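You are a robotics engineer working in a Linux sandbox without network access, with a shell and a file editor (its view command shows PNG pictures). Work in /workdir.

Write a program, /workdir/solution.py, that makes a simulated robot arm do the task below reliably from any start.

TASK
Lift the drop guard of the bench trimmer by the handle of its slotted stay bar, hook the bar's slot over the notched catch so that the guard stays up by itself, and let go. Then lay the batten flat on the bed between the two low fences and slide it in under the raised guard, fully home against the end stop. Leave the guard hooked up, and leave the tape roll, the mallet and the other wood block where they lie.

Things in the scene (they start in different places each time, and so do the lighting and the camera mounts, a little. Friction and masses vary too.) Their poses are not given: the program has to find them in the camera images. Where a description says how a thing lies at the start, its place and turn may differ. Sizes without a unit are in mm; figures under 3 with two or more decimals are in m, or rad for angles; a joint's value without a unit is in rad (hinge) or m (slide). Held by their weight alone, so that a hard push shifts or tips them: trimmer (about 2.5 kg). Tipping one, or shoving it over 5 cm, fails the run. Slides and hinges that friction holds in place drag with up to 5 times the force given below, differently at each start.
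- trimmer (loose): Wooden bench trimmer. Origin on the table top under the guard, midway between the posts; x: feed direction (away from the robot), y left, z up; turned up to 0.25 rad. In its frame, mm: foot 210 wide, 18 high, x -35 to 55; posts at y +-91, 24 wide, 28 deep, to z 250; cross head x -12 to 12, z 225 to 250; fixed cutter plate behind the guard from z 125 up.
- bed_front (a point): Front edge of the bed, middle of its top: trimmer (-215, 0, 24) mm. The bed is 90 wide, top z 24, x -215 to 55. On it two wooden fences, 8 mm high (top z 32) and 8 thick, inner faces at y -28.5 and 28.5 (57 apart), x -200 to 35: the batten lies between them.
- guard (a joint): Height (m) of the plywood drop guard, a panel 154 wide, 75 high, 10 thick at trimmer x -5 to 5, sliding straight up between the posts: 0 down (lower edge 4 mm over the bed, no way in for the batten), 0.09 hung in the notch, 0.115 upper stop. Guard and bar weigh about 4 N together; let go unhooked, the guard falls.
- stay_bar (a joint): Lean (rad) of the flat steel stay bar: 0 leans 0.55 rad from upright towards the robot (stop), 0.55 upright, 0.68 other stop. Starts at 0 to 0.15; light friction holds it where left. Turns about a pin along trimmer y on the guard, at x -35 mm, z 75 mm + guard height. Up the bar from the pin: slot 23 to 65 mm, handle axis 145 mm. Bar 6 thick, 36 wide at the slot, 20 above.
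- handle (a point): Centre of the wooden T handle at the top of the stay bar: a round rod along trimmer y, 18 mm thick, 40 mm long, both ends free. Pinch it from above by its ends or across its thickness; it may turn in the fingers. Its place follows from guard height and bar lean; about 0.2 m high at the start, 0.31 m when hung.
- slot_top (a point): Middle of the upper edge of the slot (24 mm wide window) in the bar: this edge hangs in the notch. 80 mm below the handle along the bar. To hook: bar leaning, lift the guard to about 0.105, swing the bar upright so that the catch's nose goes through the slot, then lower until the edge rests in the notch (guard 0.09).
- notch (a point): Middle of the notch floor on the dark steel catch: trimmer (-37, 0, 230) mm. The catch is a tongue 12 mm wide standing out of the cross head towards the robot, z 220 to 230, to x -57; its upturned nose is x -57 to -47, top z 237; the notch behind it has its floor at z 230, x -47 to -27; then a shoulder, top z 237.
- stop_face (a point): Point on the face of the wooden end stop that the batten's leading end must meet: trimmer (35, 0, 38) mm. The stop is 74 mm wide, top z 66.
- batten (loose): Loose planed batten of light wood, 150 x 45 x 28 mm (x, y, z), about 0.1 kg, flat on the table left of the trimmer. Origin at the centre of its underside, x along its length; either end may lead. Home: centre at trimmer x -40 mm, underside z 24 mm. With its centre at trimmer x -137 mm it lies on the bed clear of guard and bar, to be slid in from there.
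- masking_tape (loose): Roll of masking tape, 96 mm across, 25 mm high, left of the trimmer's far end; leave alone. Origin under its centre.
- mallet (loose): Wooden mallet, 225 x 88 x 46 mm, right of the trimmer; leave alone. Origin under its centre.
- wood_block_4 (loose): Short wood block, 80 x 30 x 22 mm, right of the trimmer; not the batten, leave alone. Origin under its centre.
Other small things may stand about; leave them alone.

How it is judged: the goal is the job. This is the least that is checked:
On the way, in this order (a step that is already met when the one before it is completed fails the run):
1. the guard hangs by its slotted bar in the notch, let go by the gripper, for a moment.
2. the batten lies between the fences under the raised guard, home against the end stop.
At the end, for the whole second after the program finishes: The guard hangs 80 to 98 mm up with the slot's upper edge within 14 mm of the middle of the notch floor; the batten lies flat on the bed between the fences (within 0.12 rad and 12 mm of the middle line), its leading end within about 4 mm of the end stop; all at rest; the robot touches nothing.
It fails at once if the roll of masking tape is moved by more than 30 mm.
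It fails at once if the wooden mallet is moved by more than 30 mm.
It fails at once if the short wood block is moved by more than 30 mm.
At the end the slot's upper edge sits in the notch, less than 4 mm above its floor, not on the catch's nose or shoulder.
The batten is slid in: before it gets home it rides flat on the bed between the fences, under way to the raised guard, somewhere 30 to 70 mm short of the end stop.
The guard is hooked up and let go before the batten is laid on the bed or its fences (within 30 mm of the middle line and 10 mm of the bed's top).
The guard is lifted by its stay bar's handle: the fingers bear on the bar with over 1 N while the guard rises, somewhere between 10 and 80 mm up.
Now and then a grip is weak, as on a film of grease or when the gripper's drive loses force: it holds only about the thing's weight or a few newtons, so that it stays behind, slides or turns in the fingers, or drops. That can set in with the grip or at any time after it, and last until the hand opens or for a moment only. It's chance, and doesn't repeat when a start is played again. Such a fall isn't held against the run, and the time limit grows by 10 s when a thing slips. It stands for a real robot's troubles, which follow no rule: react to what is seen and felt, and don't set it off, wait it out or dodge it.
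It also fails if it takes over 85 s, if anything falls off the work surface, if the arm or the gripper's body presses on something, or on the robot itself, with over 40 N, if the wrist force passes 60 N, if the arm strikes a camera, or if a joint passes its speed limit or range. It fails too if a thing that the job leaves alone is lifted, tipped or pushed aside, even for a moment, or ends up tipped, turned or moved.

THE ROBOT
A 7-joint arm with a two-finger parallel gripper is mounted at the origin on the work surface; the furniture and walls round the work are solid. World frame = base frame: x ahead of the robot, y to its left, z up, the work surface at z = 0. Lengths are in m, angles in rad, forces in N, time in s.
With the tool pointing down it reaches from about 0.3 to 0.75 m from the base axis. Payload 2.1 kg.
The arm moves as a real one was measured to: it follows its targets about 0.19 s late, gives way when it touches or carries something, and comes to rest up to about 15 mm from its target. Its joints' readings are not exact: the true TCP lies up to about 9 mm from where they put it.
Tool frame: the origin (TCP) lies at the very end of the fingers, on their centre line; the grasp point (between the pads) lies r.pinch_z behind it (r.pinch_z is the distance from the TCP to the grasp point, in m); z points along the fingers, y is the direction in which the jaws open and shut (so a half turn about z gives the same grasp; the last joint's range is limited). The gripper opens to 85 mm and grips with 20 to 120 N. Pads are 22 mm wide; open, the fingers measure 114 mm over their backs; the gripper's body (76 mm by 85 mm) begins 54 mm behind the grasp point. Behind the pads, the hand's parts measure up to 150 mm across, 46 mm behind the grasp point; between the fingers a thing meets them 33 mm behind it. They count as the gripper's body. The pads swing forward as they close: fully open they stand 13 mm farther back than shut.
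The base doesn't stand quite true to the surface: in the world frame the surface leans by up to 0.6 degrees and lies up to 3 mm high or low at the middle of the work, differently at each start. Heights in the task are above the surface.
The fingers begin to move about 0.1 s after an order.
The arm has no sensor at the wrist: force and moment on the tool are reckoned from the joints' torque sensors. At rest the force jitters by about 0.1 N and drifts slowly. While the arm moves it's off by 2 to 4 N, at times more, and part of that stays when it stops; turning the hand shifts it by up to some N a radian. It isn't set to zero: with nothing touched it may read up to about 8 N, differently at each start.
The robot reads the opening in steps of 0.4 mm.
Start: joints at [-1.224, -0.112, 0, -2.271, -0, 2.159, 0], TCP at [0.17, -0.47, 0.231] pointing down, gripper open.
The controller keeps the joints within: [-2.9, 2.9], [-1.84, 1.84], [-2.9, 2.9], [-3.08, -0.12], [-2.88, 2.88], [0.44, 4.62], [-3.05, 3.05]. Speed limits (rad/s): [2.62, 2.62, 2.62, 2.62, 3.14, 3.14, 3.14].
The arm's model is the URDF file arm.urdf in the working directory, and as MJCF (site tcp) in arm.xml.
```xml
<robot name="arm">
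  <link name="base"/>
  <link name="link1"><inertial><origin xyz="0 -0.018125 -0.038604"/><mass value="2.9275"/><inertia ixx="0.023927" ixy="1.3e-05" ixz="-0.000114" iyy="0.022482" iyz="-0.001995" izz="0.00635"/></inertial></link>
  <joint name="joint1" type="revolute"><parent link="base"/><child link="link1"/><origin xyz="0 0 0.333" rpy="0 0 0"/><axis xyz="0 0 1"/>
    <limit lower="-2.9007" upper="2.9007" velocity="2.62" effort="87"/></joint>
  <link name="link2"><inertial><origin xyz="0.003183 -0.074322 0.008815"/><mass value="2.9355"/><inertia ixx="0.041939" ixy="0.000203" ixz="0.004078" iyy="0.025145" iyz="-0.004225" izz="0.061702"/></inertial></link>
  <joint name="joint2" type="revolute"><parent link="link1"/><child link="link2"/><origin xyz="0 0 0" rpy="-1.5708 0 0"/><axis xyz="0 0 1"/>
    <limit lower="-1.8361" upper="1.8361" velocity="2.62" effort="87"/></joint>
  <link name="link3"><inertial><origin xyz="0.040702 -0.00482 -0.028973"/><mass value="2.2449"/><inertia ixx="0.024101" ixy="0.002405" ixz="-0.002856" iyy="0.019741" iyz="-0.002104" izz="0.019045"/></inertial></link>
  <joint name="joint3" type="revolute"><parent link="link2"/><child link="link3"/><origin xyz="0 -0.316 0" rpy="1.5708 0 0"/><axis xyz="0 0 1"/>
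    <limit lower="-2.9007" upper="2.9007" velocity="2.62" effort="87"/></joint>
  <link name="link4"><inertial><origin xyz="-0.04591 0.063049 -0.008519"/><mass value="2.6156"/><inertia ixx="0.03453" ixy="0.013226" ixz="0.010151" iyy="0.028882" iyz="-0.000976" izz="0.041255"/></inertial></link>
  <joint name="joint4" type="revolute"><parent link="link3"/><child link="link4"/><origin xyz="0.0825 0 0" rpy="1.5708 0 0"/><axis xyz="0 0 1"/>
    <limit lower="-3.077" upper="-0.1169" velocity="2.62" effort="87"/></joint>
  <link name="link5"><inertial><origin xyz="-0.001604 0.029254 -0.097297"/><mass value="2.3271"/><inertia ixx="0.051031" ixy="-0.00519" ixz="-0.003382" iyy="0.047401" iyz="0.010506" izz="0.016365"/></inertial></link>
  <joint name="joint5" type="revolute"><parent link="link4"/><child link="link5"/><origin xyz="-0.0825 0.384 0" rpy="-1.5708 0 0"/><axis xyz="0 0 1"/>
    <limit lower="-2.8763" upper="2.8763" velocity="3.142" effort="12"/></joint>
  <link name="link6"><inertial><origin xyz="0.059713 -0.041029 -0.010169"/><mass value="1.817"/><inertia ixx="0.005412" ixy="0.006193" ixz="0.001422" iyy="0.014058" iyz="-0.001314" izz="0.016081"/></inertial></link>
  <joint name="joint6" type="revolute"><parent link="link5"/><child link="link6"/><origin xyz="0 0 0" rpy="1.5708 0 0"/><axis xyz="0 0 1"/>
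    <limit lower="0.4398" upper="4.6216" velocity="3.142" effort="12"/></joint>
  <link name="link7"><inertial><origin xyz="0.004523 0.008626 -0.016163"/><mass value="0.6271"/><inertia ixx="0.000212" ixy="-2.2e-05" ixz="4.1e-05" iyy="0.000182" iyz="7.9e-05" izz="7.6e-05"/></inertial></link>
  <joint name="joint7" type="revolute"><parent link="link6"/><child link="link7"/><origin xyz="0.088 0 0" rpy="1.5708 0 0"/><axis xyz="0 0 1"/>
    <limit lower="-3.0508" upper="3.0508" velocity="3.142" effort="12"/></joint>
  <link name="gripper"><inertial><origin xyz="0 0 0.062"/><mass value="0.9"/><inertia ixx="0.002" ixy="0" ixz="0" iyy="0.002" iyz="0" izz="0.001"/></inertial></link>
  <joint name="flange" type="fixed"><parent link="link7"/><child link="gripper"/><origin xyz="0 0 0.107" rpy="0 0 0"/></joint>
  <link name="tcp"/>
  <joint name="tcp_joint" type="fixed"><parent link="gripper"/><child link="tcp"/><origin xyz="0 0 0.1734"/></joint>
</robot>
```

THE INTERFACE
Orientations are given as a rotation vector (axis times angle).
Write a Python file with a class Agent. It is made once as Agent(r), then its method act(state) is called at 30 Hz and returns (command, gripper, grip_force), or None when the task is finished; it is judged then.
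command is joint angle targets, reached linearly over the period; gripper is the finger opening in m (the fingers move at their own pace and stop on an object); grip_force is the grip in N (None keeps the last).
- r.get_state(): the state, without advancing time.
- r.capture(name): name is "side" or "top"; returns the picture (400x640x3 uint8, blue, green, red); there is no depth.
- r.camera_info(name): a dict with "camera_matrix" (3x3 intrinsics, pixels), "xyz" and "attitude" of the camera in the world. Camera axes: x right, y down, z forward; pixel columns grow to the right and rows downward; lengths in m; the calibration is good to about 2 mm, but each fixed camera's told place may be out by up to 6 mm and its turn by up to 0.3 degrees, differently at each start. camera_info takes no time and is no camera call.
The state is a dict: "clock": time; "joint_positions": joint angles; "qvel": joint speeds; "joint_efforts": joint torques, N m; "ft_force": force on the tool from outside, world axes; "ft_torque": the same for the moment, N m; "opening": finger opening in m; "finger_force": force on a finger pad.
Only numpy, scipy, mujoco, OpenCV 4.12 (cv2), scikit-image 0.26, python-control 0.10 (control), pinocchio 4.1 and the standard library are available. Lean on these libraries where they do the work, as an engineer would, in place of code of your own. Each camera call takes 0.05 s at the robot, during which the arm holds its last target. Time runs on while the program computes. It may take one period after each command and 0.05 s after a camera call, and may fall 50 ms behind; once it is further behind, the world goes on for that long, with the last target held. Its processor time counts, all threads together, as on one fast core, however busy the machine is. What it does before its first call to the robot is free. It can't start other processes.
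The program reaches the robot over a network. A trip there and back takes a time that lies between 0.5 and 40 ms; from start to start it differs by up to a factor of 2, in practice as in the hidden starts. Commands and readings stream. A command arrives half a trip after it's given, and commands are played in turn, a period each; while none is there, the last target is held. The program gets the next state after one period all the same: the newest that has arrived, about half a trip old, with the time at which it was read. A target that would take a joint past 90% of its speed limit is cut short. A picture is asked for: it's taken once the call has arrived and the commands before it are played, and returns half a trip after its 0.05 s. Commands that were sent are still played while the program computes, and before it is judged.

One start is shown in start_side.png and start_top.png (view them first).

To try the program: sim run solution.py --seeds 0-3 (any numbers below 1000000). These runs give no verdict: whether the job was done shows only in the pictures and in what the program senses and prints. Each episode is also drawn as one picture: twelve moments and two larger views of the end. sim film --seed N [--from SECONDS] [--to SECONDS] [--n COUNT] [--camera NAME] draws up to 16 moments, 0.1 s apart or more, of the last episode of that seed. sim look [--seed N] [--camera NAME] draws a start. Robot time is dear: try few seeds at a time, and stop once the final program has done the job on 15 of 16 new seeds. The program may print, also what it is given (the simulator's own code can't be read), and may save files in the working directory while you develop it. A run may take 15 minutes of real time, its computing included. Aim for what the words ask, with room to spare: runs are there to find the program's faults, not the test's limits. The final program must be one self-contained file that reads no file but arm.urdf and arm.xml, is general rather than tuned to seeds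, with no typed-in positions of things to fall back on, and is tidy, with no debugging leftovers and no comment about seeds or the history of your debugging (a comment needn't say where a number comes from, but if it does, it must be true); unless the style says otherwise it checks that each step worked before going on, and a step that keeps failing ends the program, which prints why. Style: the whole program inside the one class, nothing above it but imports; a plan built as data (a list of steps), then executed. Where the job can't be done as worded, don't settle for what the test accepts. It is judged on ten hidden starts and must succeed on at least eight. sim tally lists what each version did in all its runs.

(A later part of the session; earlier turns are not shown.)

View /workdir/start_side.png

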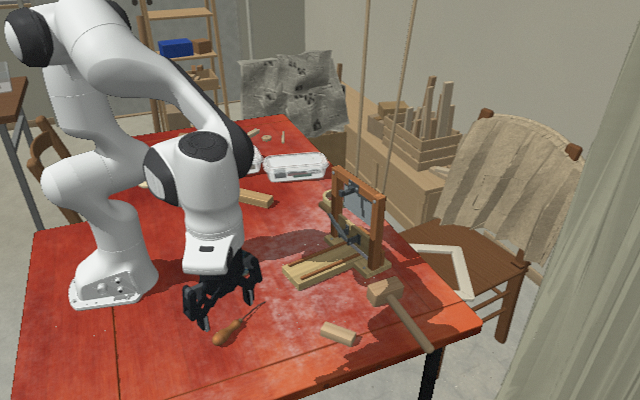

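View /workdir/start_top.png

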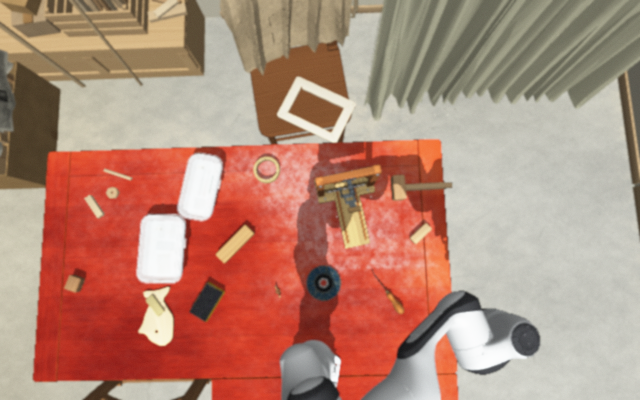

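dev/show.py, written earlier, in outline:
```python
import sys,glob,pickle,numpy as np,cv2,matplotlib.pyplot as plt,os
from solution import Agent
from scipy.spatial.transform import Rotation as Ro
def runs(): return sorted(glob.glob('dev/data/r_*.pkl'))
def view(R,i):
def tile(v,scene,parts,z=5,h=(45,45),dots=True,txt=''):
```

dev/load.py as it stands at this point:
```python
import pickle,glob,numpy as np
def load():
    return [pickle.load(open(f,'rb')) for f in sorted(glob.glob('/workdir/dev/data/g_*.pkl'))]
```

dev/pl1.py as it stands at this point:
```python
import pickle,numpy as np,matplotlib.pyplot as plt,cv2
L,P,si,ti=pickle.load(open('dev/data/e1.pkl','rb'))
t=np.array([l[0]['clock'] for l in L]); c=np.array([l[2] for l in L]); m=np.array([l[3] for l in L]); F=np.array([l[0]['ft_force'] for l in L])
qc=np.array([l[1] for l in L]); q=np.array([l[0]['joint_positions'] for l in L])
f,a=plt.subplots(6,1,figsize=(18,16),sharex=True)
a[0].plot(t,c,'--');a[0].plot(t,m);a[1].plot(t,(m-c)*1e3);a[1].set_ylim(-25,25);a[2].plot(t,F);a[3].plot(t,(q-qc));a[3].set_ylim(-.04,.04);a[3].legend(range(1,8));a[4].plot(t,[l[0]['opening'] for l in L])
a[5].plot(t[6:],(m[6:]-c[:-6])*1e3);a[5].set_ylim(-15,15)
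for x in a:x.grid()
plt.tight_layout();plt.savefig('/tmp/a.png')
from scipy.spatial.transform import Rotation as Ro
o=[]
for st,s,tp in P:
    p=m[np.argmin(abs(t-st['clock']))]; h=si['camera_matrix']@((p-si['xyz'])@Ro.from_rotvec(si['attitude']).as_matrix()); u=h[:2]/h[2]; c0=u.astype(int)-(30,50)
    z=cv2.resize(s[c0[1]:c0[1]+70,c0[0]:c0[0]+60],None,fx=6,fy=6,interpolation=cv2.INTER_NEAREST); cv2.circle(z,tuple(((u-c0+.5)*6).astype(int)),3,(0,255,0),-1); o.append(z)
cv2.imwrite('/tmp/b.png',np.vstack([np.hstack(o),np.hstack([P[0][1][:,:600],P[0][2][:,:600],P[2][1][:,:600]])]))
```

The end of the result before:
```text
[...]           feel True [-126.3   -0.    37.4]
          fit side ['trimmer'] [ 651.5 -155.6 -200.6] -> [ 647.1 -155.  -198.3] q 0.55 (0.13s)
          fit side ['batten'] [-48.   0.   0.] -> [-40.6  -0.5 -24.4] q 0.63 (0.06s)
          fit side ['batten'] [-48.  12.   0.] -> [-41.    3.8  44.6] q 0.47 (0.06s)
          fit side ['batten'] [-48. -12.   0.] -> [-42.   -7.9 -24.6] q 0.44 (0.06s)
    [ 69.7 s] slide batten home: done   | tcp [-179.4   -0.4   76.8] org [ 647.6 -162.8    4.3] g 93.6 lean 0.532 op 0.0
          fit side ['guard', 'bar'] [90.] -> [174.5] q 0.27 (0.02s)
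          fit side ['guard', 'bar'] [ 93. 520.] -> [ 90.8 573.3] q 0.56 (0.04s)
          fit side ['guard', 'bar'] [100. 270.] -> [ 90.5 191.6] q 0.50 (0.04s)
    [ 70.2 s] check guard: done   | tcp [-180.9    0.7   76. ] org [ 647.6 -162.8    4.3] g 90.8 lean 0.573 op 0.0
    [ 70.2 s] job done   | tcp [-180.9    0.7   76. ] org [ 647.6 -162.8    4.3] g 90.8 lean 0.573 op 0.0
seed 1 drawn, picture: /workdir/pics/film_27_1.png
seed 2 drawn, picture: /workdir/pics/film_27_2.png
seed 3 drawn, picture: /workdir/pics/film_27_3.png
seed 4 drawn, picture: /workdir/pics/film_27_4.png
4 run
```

```bash
cd /workdir; cat > dev/t2.py <<'E'
from show import *
T=[]
for f in runs()[-4:]:
    R=pickle.load(open(f,'rb')); F=[f for f in R['fits'] if f['parts']==['guard','bar']]
    hung=[f for f in F if abs(f['start'][5]-.093)<1e-6]
    for f,d in ((F[4],1),(hung[1],0),(hung[1],1),(hung[-1],1)):
        T.append(tile(view(R,f['view']),f['out'],['bar','guard'],z=6,h=(38,40),dots=d,txt='%.1f %.3f'%(f['out'][5]*1e3,f['out'][6])))
sheet(T,4,'/tmp/b.png')
E
python dev/t2.py
```

View /tmp/b.png

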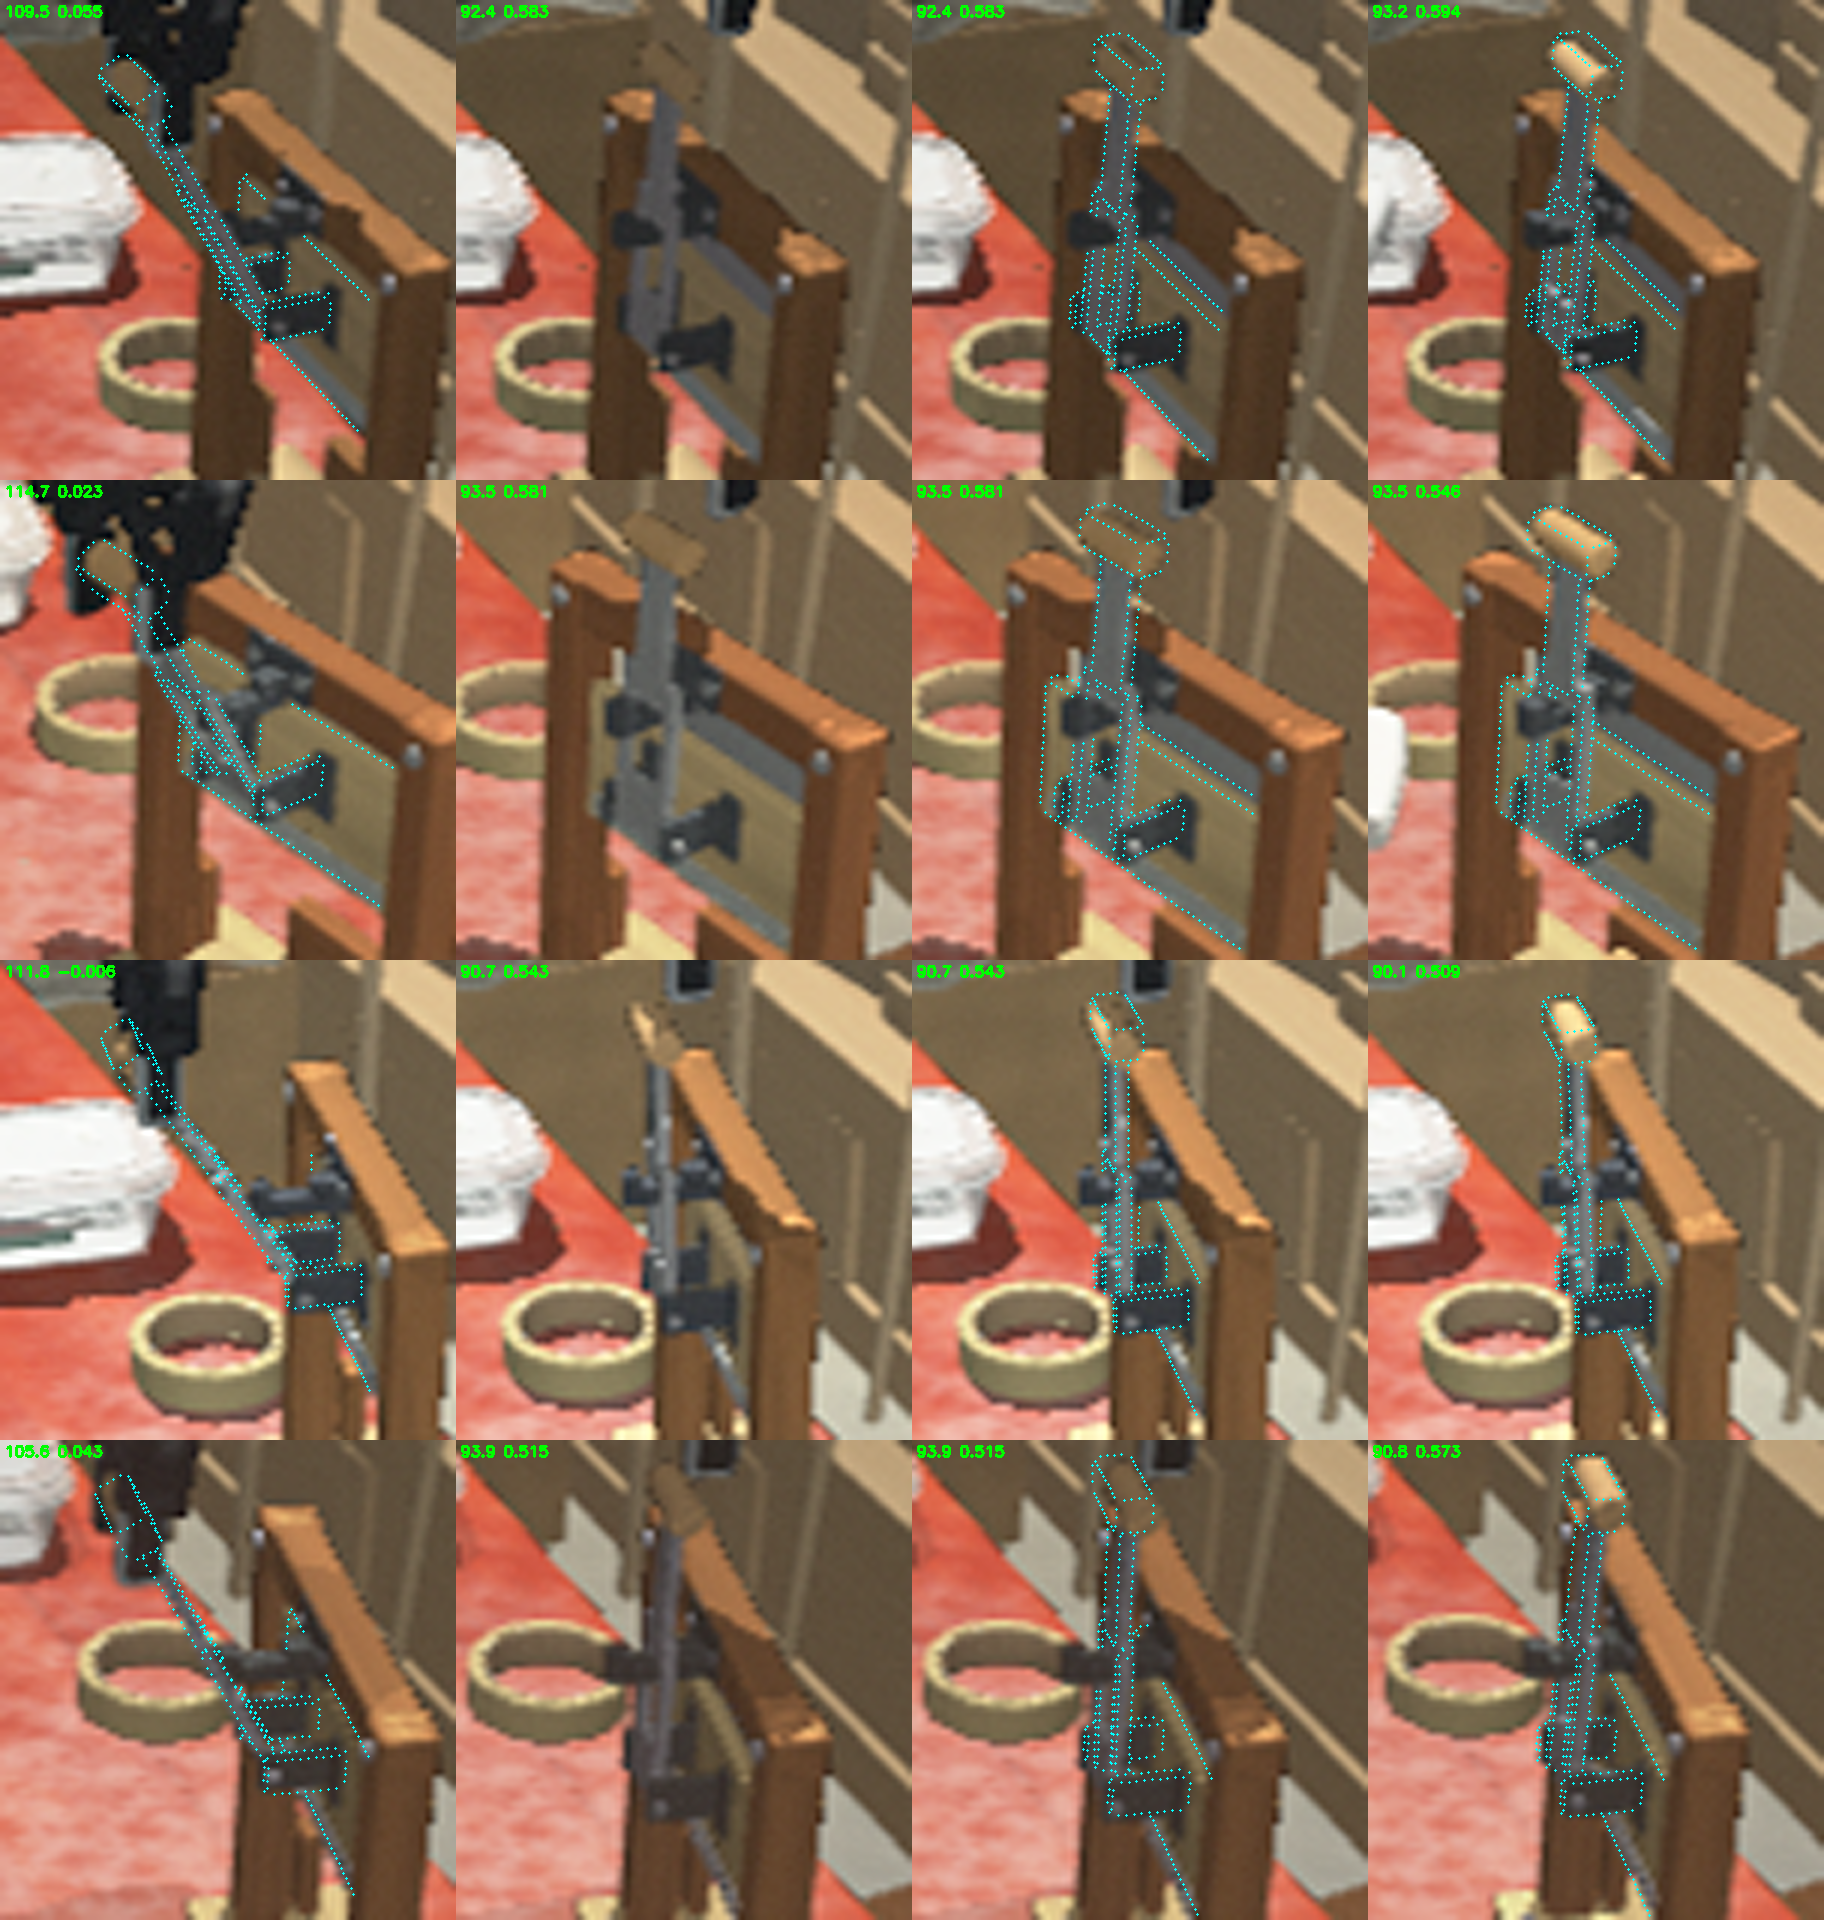

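```bash
cd /workdir; cat > dev/t3.py <<'E'
from show import *
import mujoco,time,itertools
from scipy import optimize as op
sys.path.insert(0,'dev'); from load import load
ST={"trimmer":[(-57, -12, -6, 6, 220, 230),(-57, -47, -6, 6, 230, 237), (-27, -12, -6, 6, 230, 237),(-15,-12,-18,18,222,248),(8,11,-79,79,135,225)],
"guard":[(-41, -5, 19, 25, 67, 85), (-41, -5, -25, -19, 67, 85),(-7,-5,19,31,61,91),(-7,-5,-31,-19,61,91),(-6,-5,-77,77,28,38)],
"bar":[(-3, 3, -18, -12, 23, 65), (-3, 3, 12, 18, 23, 65),(-3,3,-18,18,-8,23),(-3,3,-18,18,65,72), (-3, 3, -10, 10, 72, 137)]}
WO={"trimmer":A.SHAPES['trimmer'][:7]+A.SHAPES['trimmer'][-1:],"guard":A.SHAPES['guard'][:1],"bar":A.SHAPES['bar'][-1:]}
B=Agent(None); B.SHAPES=dict(A.SHAPES); lab=[]
def build():
    global lab
    for k in ST: B.SHAPES[k]=WO[k]+ST[k]
    B.scene=B.build_scene(); B.scene_data=mujoco.MjData(B.scene)
    lab=np.array(sum([[0]*len(WO[k])+[1]*len(ST[k]) for k in ST],[])+[0,0,0,0],float)
build()
def steel(im):
    b,g,r=cv2.split(im); w=(r-b)/(r+b+20)
    return np.clip((.2-w)/.16,0,1)*np.clip((190-g)/50,0,1)
def rays(v,px):
    d=np.c_[px,np.ones(len(px))]@np.linalg.inv(v.matrix).T@v.turn.T; return (d/np.linalg.norm(d,axis=1)[:,None]).ravel()
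def cast(v,sc,ry):
    B.scene_data.qpos[:]=sc; mujoco.mj_kinematics(B.scene,B.scene_data); mujoco.mj_comPos(B.scene,B.scene_data); n=len(ry)//3
    h,d=np.zeros(n,np.int32),np.zeros(n); mujoco.mj_multiRay(B.scene,B.scene_data,v.place,ry,None,True,-1,h,d,None,n,10.); return lab[h]
def cases():
    C=[]
    for f in runs()[2:]:
        R=pickle.load(open(f,'rb')); F=[f for f in R['fits'] if f['parts']==['guard','bar']]
        hung=[f for f in F if abs(f['start'][5]-.093)<1e-6]
        for f,g in ((F[0],0),(hung[1],.09),(hung[-1],.09)):
            sc=f['out'].copy(); sc[5]=g; C.append((view(R,f['view']),sc))
    return C
if __name__=='__main__':
  T=[]
  for v,sc in cases():
    c=A.project(v,sc[:3]+[-.03,0,.12+sc[5]]).astype(int); U,V=np.meshgrid(np.arange(-32,32)+c[0],np.arange(-36,36)+c[1]); ry=rays(v,np.c_[U.ravel(),V.ravel()])
    t=time.time(); m=cast(v,sc,ry).reshape(U.shape); t=time.time()-t; s=steel(v.image)[V,U]
    T.append(cv2.resize((np.dstack([m,m,s])*255).astype(np.uint8),None,fx=7,fy=7,interpolation=cv2.INTER_NEAREST))
  print(t); sheet(T,4,'/tmp/b.png')
E
python dev/t3.py
```

View /tmp/b.png

```text
0.0018055438995361328
```

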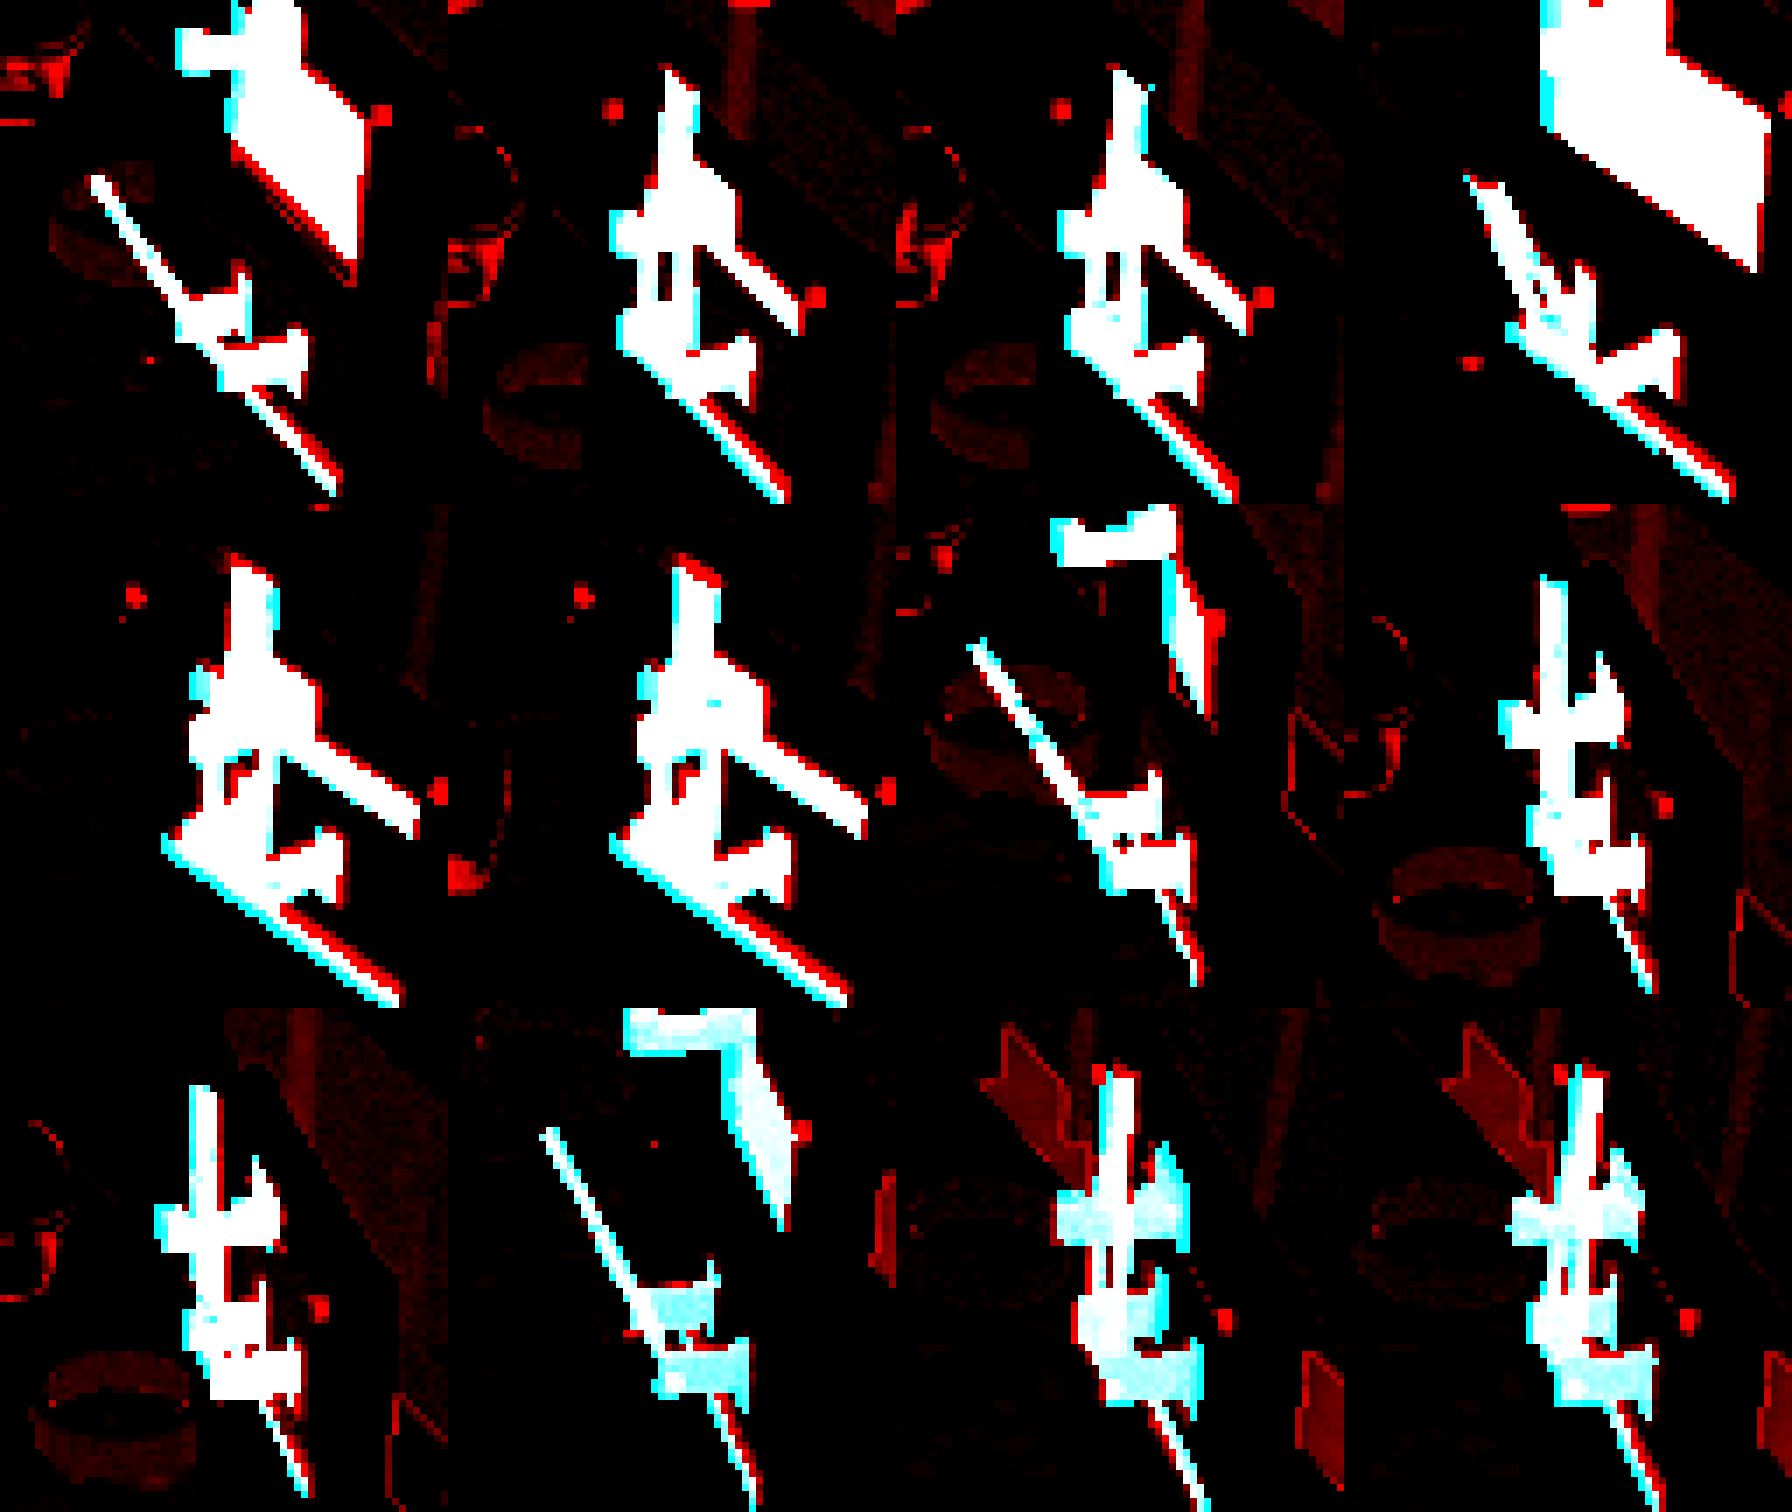

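```bash
cd /workdir; cat > dev/t4.py <<'E'
from t3 import *
import t3
C=cases(); D=load()
for d in D:
    class R:
        def capture(s,n): return d[n][0]
        def camera_info(s,n): return d[n+'_info']
    A.r=R(); list(A.survey()); C.append((A.look('side'),A.seen['side'].copy()))
def steel(im):
    b,g,r=cv2.split(im); w=(r-b)/(r+b+20)
    return np.clip((.27-w)/.24,0,1)*np.clip((190-g)/50,0,1)
P=[]
for v,sc in C:
    c=A.project(v,sc[:3]+[-.03,0,.13+sc[5]*.7]).astype(int); U,V=np.meshgrid(np.arange(-32,32)+c[0],np.arange(-42,40)+c[1]); P.append((v,sc,rays(v,np.c_[U.ravel(),V.ravel()]),steel(v.image)[V,U].ravel()))
def cost(p,sc): return ((cast(p[0],sc,p[2])-p[3])**2).sum()
def refine(p,idx,st,it=3):
    sc=p[1].copy(); st=np.array(st)
    for k in range(it):
        c=[]
        for s in itertools.product((-2,-1,0,1,2) if len(idx)<3 else (0,-1,1),repeat=len(idx)):
            q=sc.copy(); q[idx]+=np.array(s)*st; c.append((cost(p,q),q))
        sc=min(c,key=lambda c:c[0])[1]; st=st*(.5 if len(idx)<3 else .7)
    return sc
ST['guard'][4]=(-6,-5,-77,77,29,43)
for rnd in range(2):
    build()
    for p in P: p[1][6]=refine(p,[6],[.02])[6]
    def tot(): build(); return sum(cost(p,p[1]) for p in P)
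    best=tot()
    for k,ids in (('trimmer',[3]),('trimmer',[4]),('guard',[0,1]),('guard',[2,3]),('guard',[4])):
        for j in range(6):
            if len(ids)==1 and j==2: continue
            for dlt in (1,-1):
                while 1:
                    old=list(ST[k]); b=list(ST[k][ids[0]]); b[j]+=dlt
                    if len(ids)==1 and j==3: b[2]-=dlt
                    if b[1]<=b[0] or b[3]<=b[2]: break
                    ST[k][ids[0]]=tuple(b)
                    if len(ids)==2: ST[k][ids[1]]=(b[0],b[1],-b[3],-b[2],b[4],b[5])
                    c=tot()
                    if c<best-3: best=c
                    else: ST[k]=old; break
    print(best,ST)
build(); np.set_printoptions(precision=1,suppress=True,linewidth=200)
for idx,st in (([5,6],[.002,.015]),([5,6,0,2],[.0015,.012,.001,.001])):
    E=np.array([(refine(p,idx,st,3 if len(idx)<3 else 4)-p[1])[idx] for p in P])*1e3; print(E.T,E.mean(0),E.std(0))
print(np.array([p[1][6] for p in P])*1e3)
E
time python dev/t4.py
```

```text
7753.661890968935 {'trimmer': [(-57, -12, -6, 6, 220, 230), (-57, -47, -6, 6, 230, 237), (-27, -12, -6, 6, 230, 237), (-15, -12, -20, 20, 222, 249), (10, 11, -71, 71, 131, 225)], 'guard': [(-39, -5, 15, 27, 69, 86), (-39, -5, -27, -15, 69, 86), (-8, -5, 19, 35, 61, 94), (-8, -5, -35, -19, 61, 94), (-6, -5, -77, 77, 31, 46)], 'bar': [(-3, 3, -18, -12, 23, 65), (-3, 3, 12, 18, 23, 65), (-3, 3, -18, 18, -8, 23), (-3, 3, -18, 18, 65, 72), (-3, 3, -10, 10, 72, 137)]}
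7661.62379931684 {'trimmer': [(-57, -12, -6, 6, 220, 230), (-57, -47, -6, 6, 230, 237), (-27, -12, -6, 6, 230, 237), (-14, -12, -21, 21, 222, 249), (10, 11, -71, 71, 131, 225)], 'guard': [(-39, -8, 16, 27, 69, 86), (-39, -8, -27, -16, 69, 86), (-8, -5, 19, 35, 61, 94), (-8, -5, -35, -19, 61, 94), (-6, -5, -75, 75, 31, 46)], 'bar': [(-3, 3, -18, -12, 23, 65), (-3, 3, 12, 18, 23, 65), (-3, 3, -18, 18, -8, 23), (-3, 3, -18, 18, 65, 72), (-3, 3, -10, 10, 72, 137)]}
[[ 0.5  0.   0.   0.5  1.5  1.5  1.  -1.5 -1.5  0.5 -3.   1.5  0.5  0.   0.5  1.   0.5 -0.5  0.5  0.5 -1.   0.  -1.5 -1.5  0.5  0.5  1.  -0.5  1.   0.   1.   0.5]
 [ 3.8 -3.8 -3.8 -3.8  0.   0.   0.  -3.8  0.   0.   3.8 -7.5 -7.5  0.   3.8 -3.8  0.   3.8 -7.5  0.   7.5  0.   7.5 15.  -3.8 -3.7  0.   0.   0.   0.  -7.5 -3.8]] [ 0.1 -0.5] [1.  4.8]
[[ -0.3  -0.8  -0.5  -1.5  -1.6  -1.8   0.8  -1.5  -1.5  -2.3  -1.2   1.   -0.8   0.   -0.2   0.8  -1.8   0.    0.    0.5   0.   -1.5  -0.5  -0.5  -1.7  -0.5  -1.7  -1.5  -1.1  -1.8   1.2  -1.5]
 [  1.8  -6.1  -3.6  -9.5  -6.1  -6.1 -17.9  -3.6  -3.6 -10.2  24.5 -12.5  -3.6 -14.3   4.1 -13.8 -12.    4.1 -13.8  -5.4   4.1  -9.5  -7.9 -14.3 -22.   -7.9 -17.9  -4.3 -20.4 -17.9 -16.3 -13.8]
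 [  0.9   1.    1.    0.8   0.5   0.5   2.5   0.3   0.3   1.6  -2.5   0.8   0.2   2.2   0.4   2.2   1.7   0.    1.    0.7   0.4   1.    1.7   2.2   2.5   1.    2.2   1.    1.7   2.2   1.2   1.5]
 [ -0.3  -0.1  -0.5   0.9   2.2   2.5  -0.9  -0.3  -0.3   1.2  -0.1  -0.5   1.2  -1.5   0.   -1.2   1.   -0.5  -0.6  -0.6  -1.1   0.3  -1.4  -1.4   1.1  -0.3   0.7   0.3   0.8   1.5   0.    1.2]] [-0.7 -8.   1.1  0.1] [0.9 9.1 1.  1. ]
[  4.2 578.3 579.  119.5 565.6 571.1  66.4 543.4 539.4 116.  529.7 603.3 118.1  20.5   4.2  66.4 117.4  84.6 110.9  43.6  51.1 141.6  41.3 150.  124.4  78.1  62.6  30.3 160.3  39.   63.7   9.6]

real	0m52.982s
user	0m53.168s
sys	0m0.300s
```

```bash
cd /workdir; cat > dev/t5.py <<'E'
from show import *
np.set_printoptions(precision=1,suppress=True,linewidth=200)
f,a=plt.subplots(8,1,figsize=(20,18),sharex=True)
for k,fn in enumerate(runs()[-4:]):
    R=pickle.load(open(fn,'rb')); L=R['log']; Z=Ro.from_euler('z',-R['yaw'])
    t=np.array([l[0]['clock'] for l in L]); g,m,e=[Z.apply(np.array([l[i] for l in L])-R['org'])*1e3 for i in (1,2,3)]; F=Z.apply([l[0]['ft_force'] for l in L])
    F-=F[np.argmin(abs(t-5.5))]; a[2*k].plot(t,F); a[2*k].set_ylim(-9,9); a[2*k+1].plot(t,m-e);a[2*k+1].set_ylim(-8,8); a[2*k].set_xlim(3,18)
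    for x in a[2*k:2*k+2]:
        x.grid()
        for kk,_ in R['msgs']: x.axvline(kk,c='k',lw=.6)
    s0=R['fits'][2]['out']
    for i,(tt,v) in enumerate(R['views']):
        if v[0]=='side': print('%.0f'%tt,(A.fit(view(R,i),s0,['trimmer'],{0:.006,1:.006,3:.02})[0]-s0)[[0,1,3]]*1e3,end=' ')
    print()
plt.tight_layout();plt.savefig('/tmp/a.png')
E
python dev/t5.py
```

View /tmp/a.png

```text
0 [0. 0. 0.] 4 [ 0.3  1.9 -1. ] 8 [ 0.4  1.7 -4.4] 10 [ 0.6  2.  -3.6] 16 [ 0.7  1.2 -0.8] 33 [  0.1  -0.5 -10.4] 39 [ 0.5  0.1 -6.8] 39 [ 0.5  0.1 -6.8] 
0 [ 0.  -0.8 -3.9] 4 [-0.2 -1.  -2.7] 7 [-0.3 -0.7  1.8] 10 [  0.1  -2.3 -10.9] 16 [  0.1  -2.1 -11. ] 32 [ 0.4 -0.6 -6.1] 39 [ 0.2 -0.5 -4.5] 39 [ 0.2 -0.5 -4.3] 
0 [ 1.5  3.2 -2. ] 4 [ 1.6  3.4 -1.6] 8 [ 1.5  3.2 -2.1] 10 [-0.4  0.3  1.7] 16 [0.6 4.2 3.1] 32 [ 0.9  4.7 -3.5] 38 [0.3 4.9 5.7] 38 [0.5 4.8 4.8] 
0 [ 0.  0. -0.] 4 [0.2 0.6 0.5] 7 [ 0.3  0.7 -0.2] 10 [-4.3  1.6  6.3] 16 [-4.   1.9  5.2] 21 [-4.3  1.3  4. ] 25 [-4.1  2.   5.8] 26 [-4.   2.2  6.6] 31 [-4.2  1.5  4.6] 37 [-4.2  1.2  2.7] 41 [-4.3  1.9  6.8] 42 [-4.1  1.4  3.9] 46 [-4.   1.1  0.5] 63 [ -4.5   4.2 -12.6] 70 [-4.3 -0.4 -5.4] 70 [-4.6  0.4  0.9]
```

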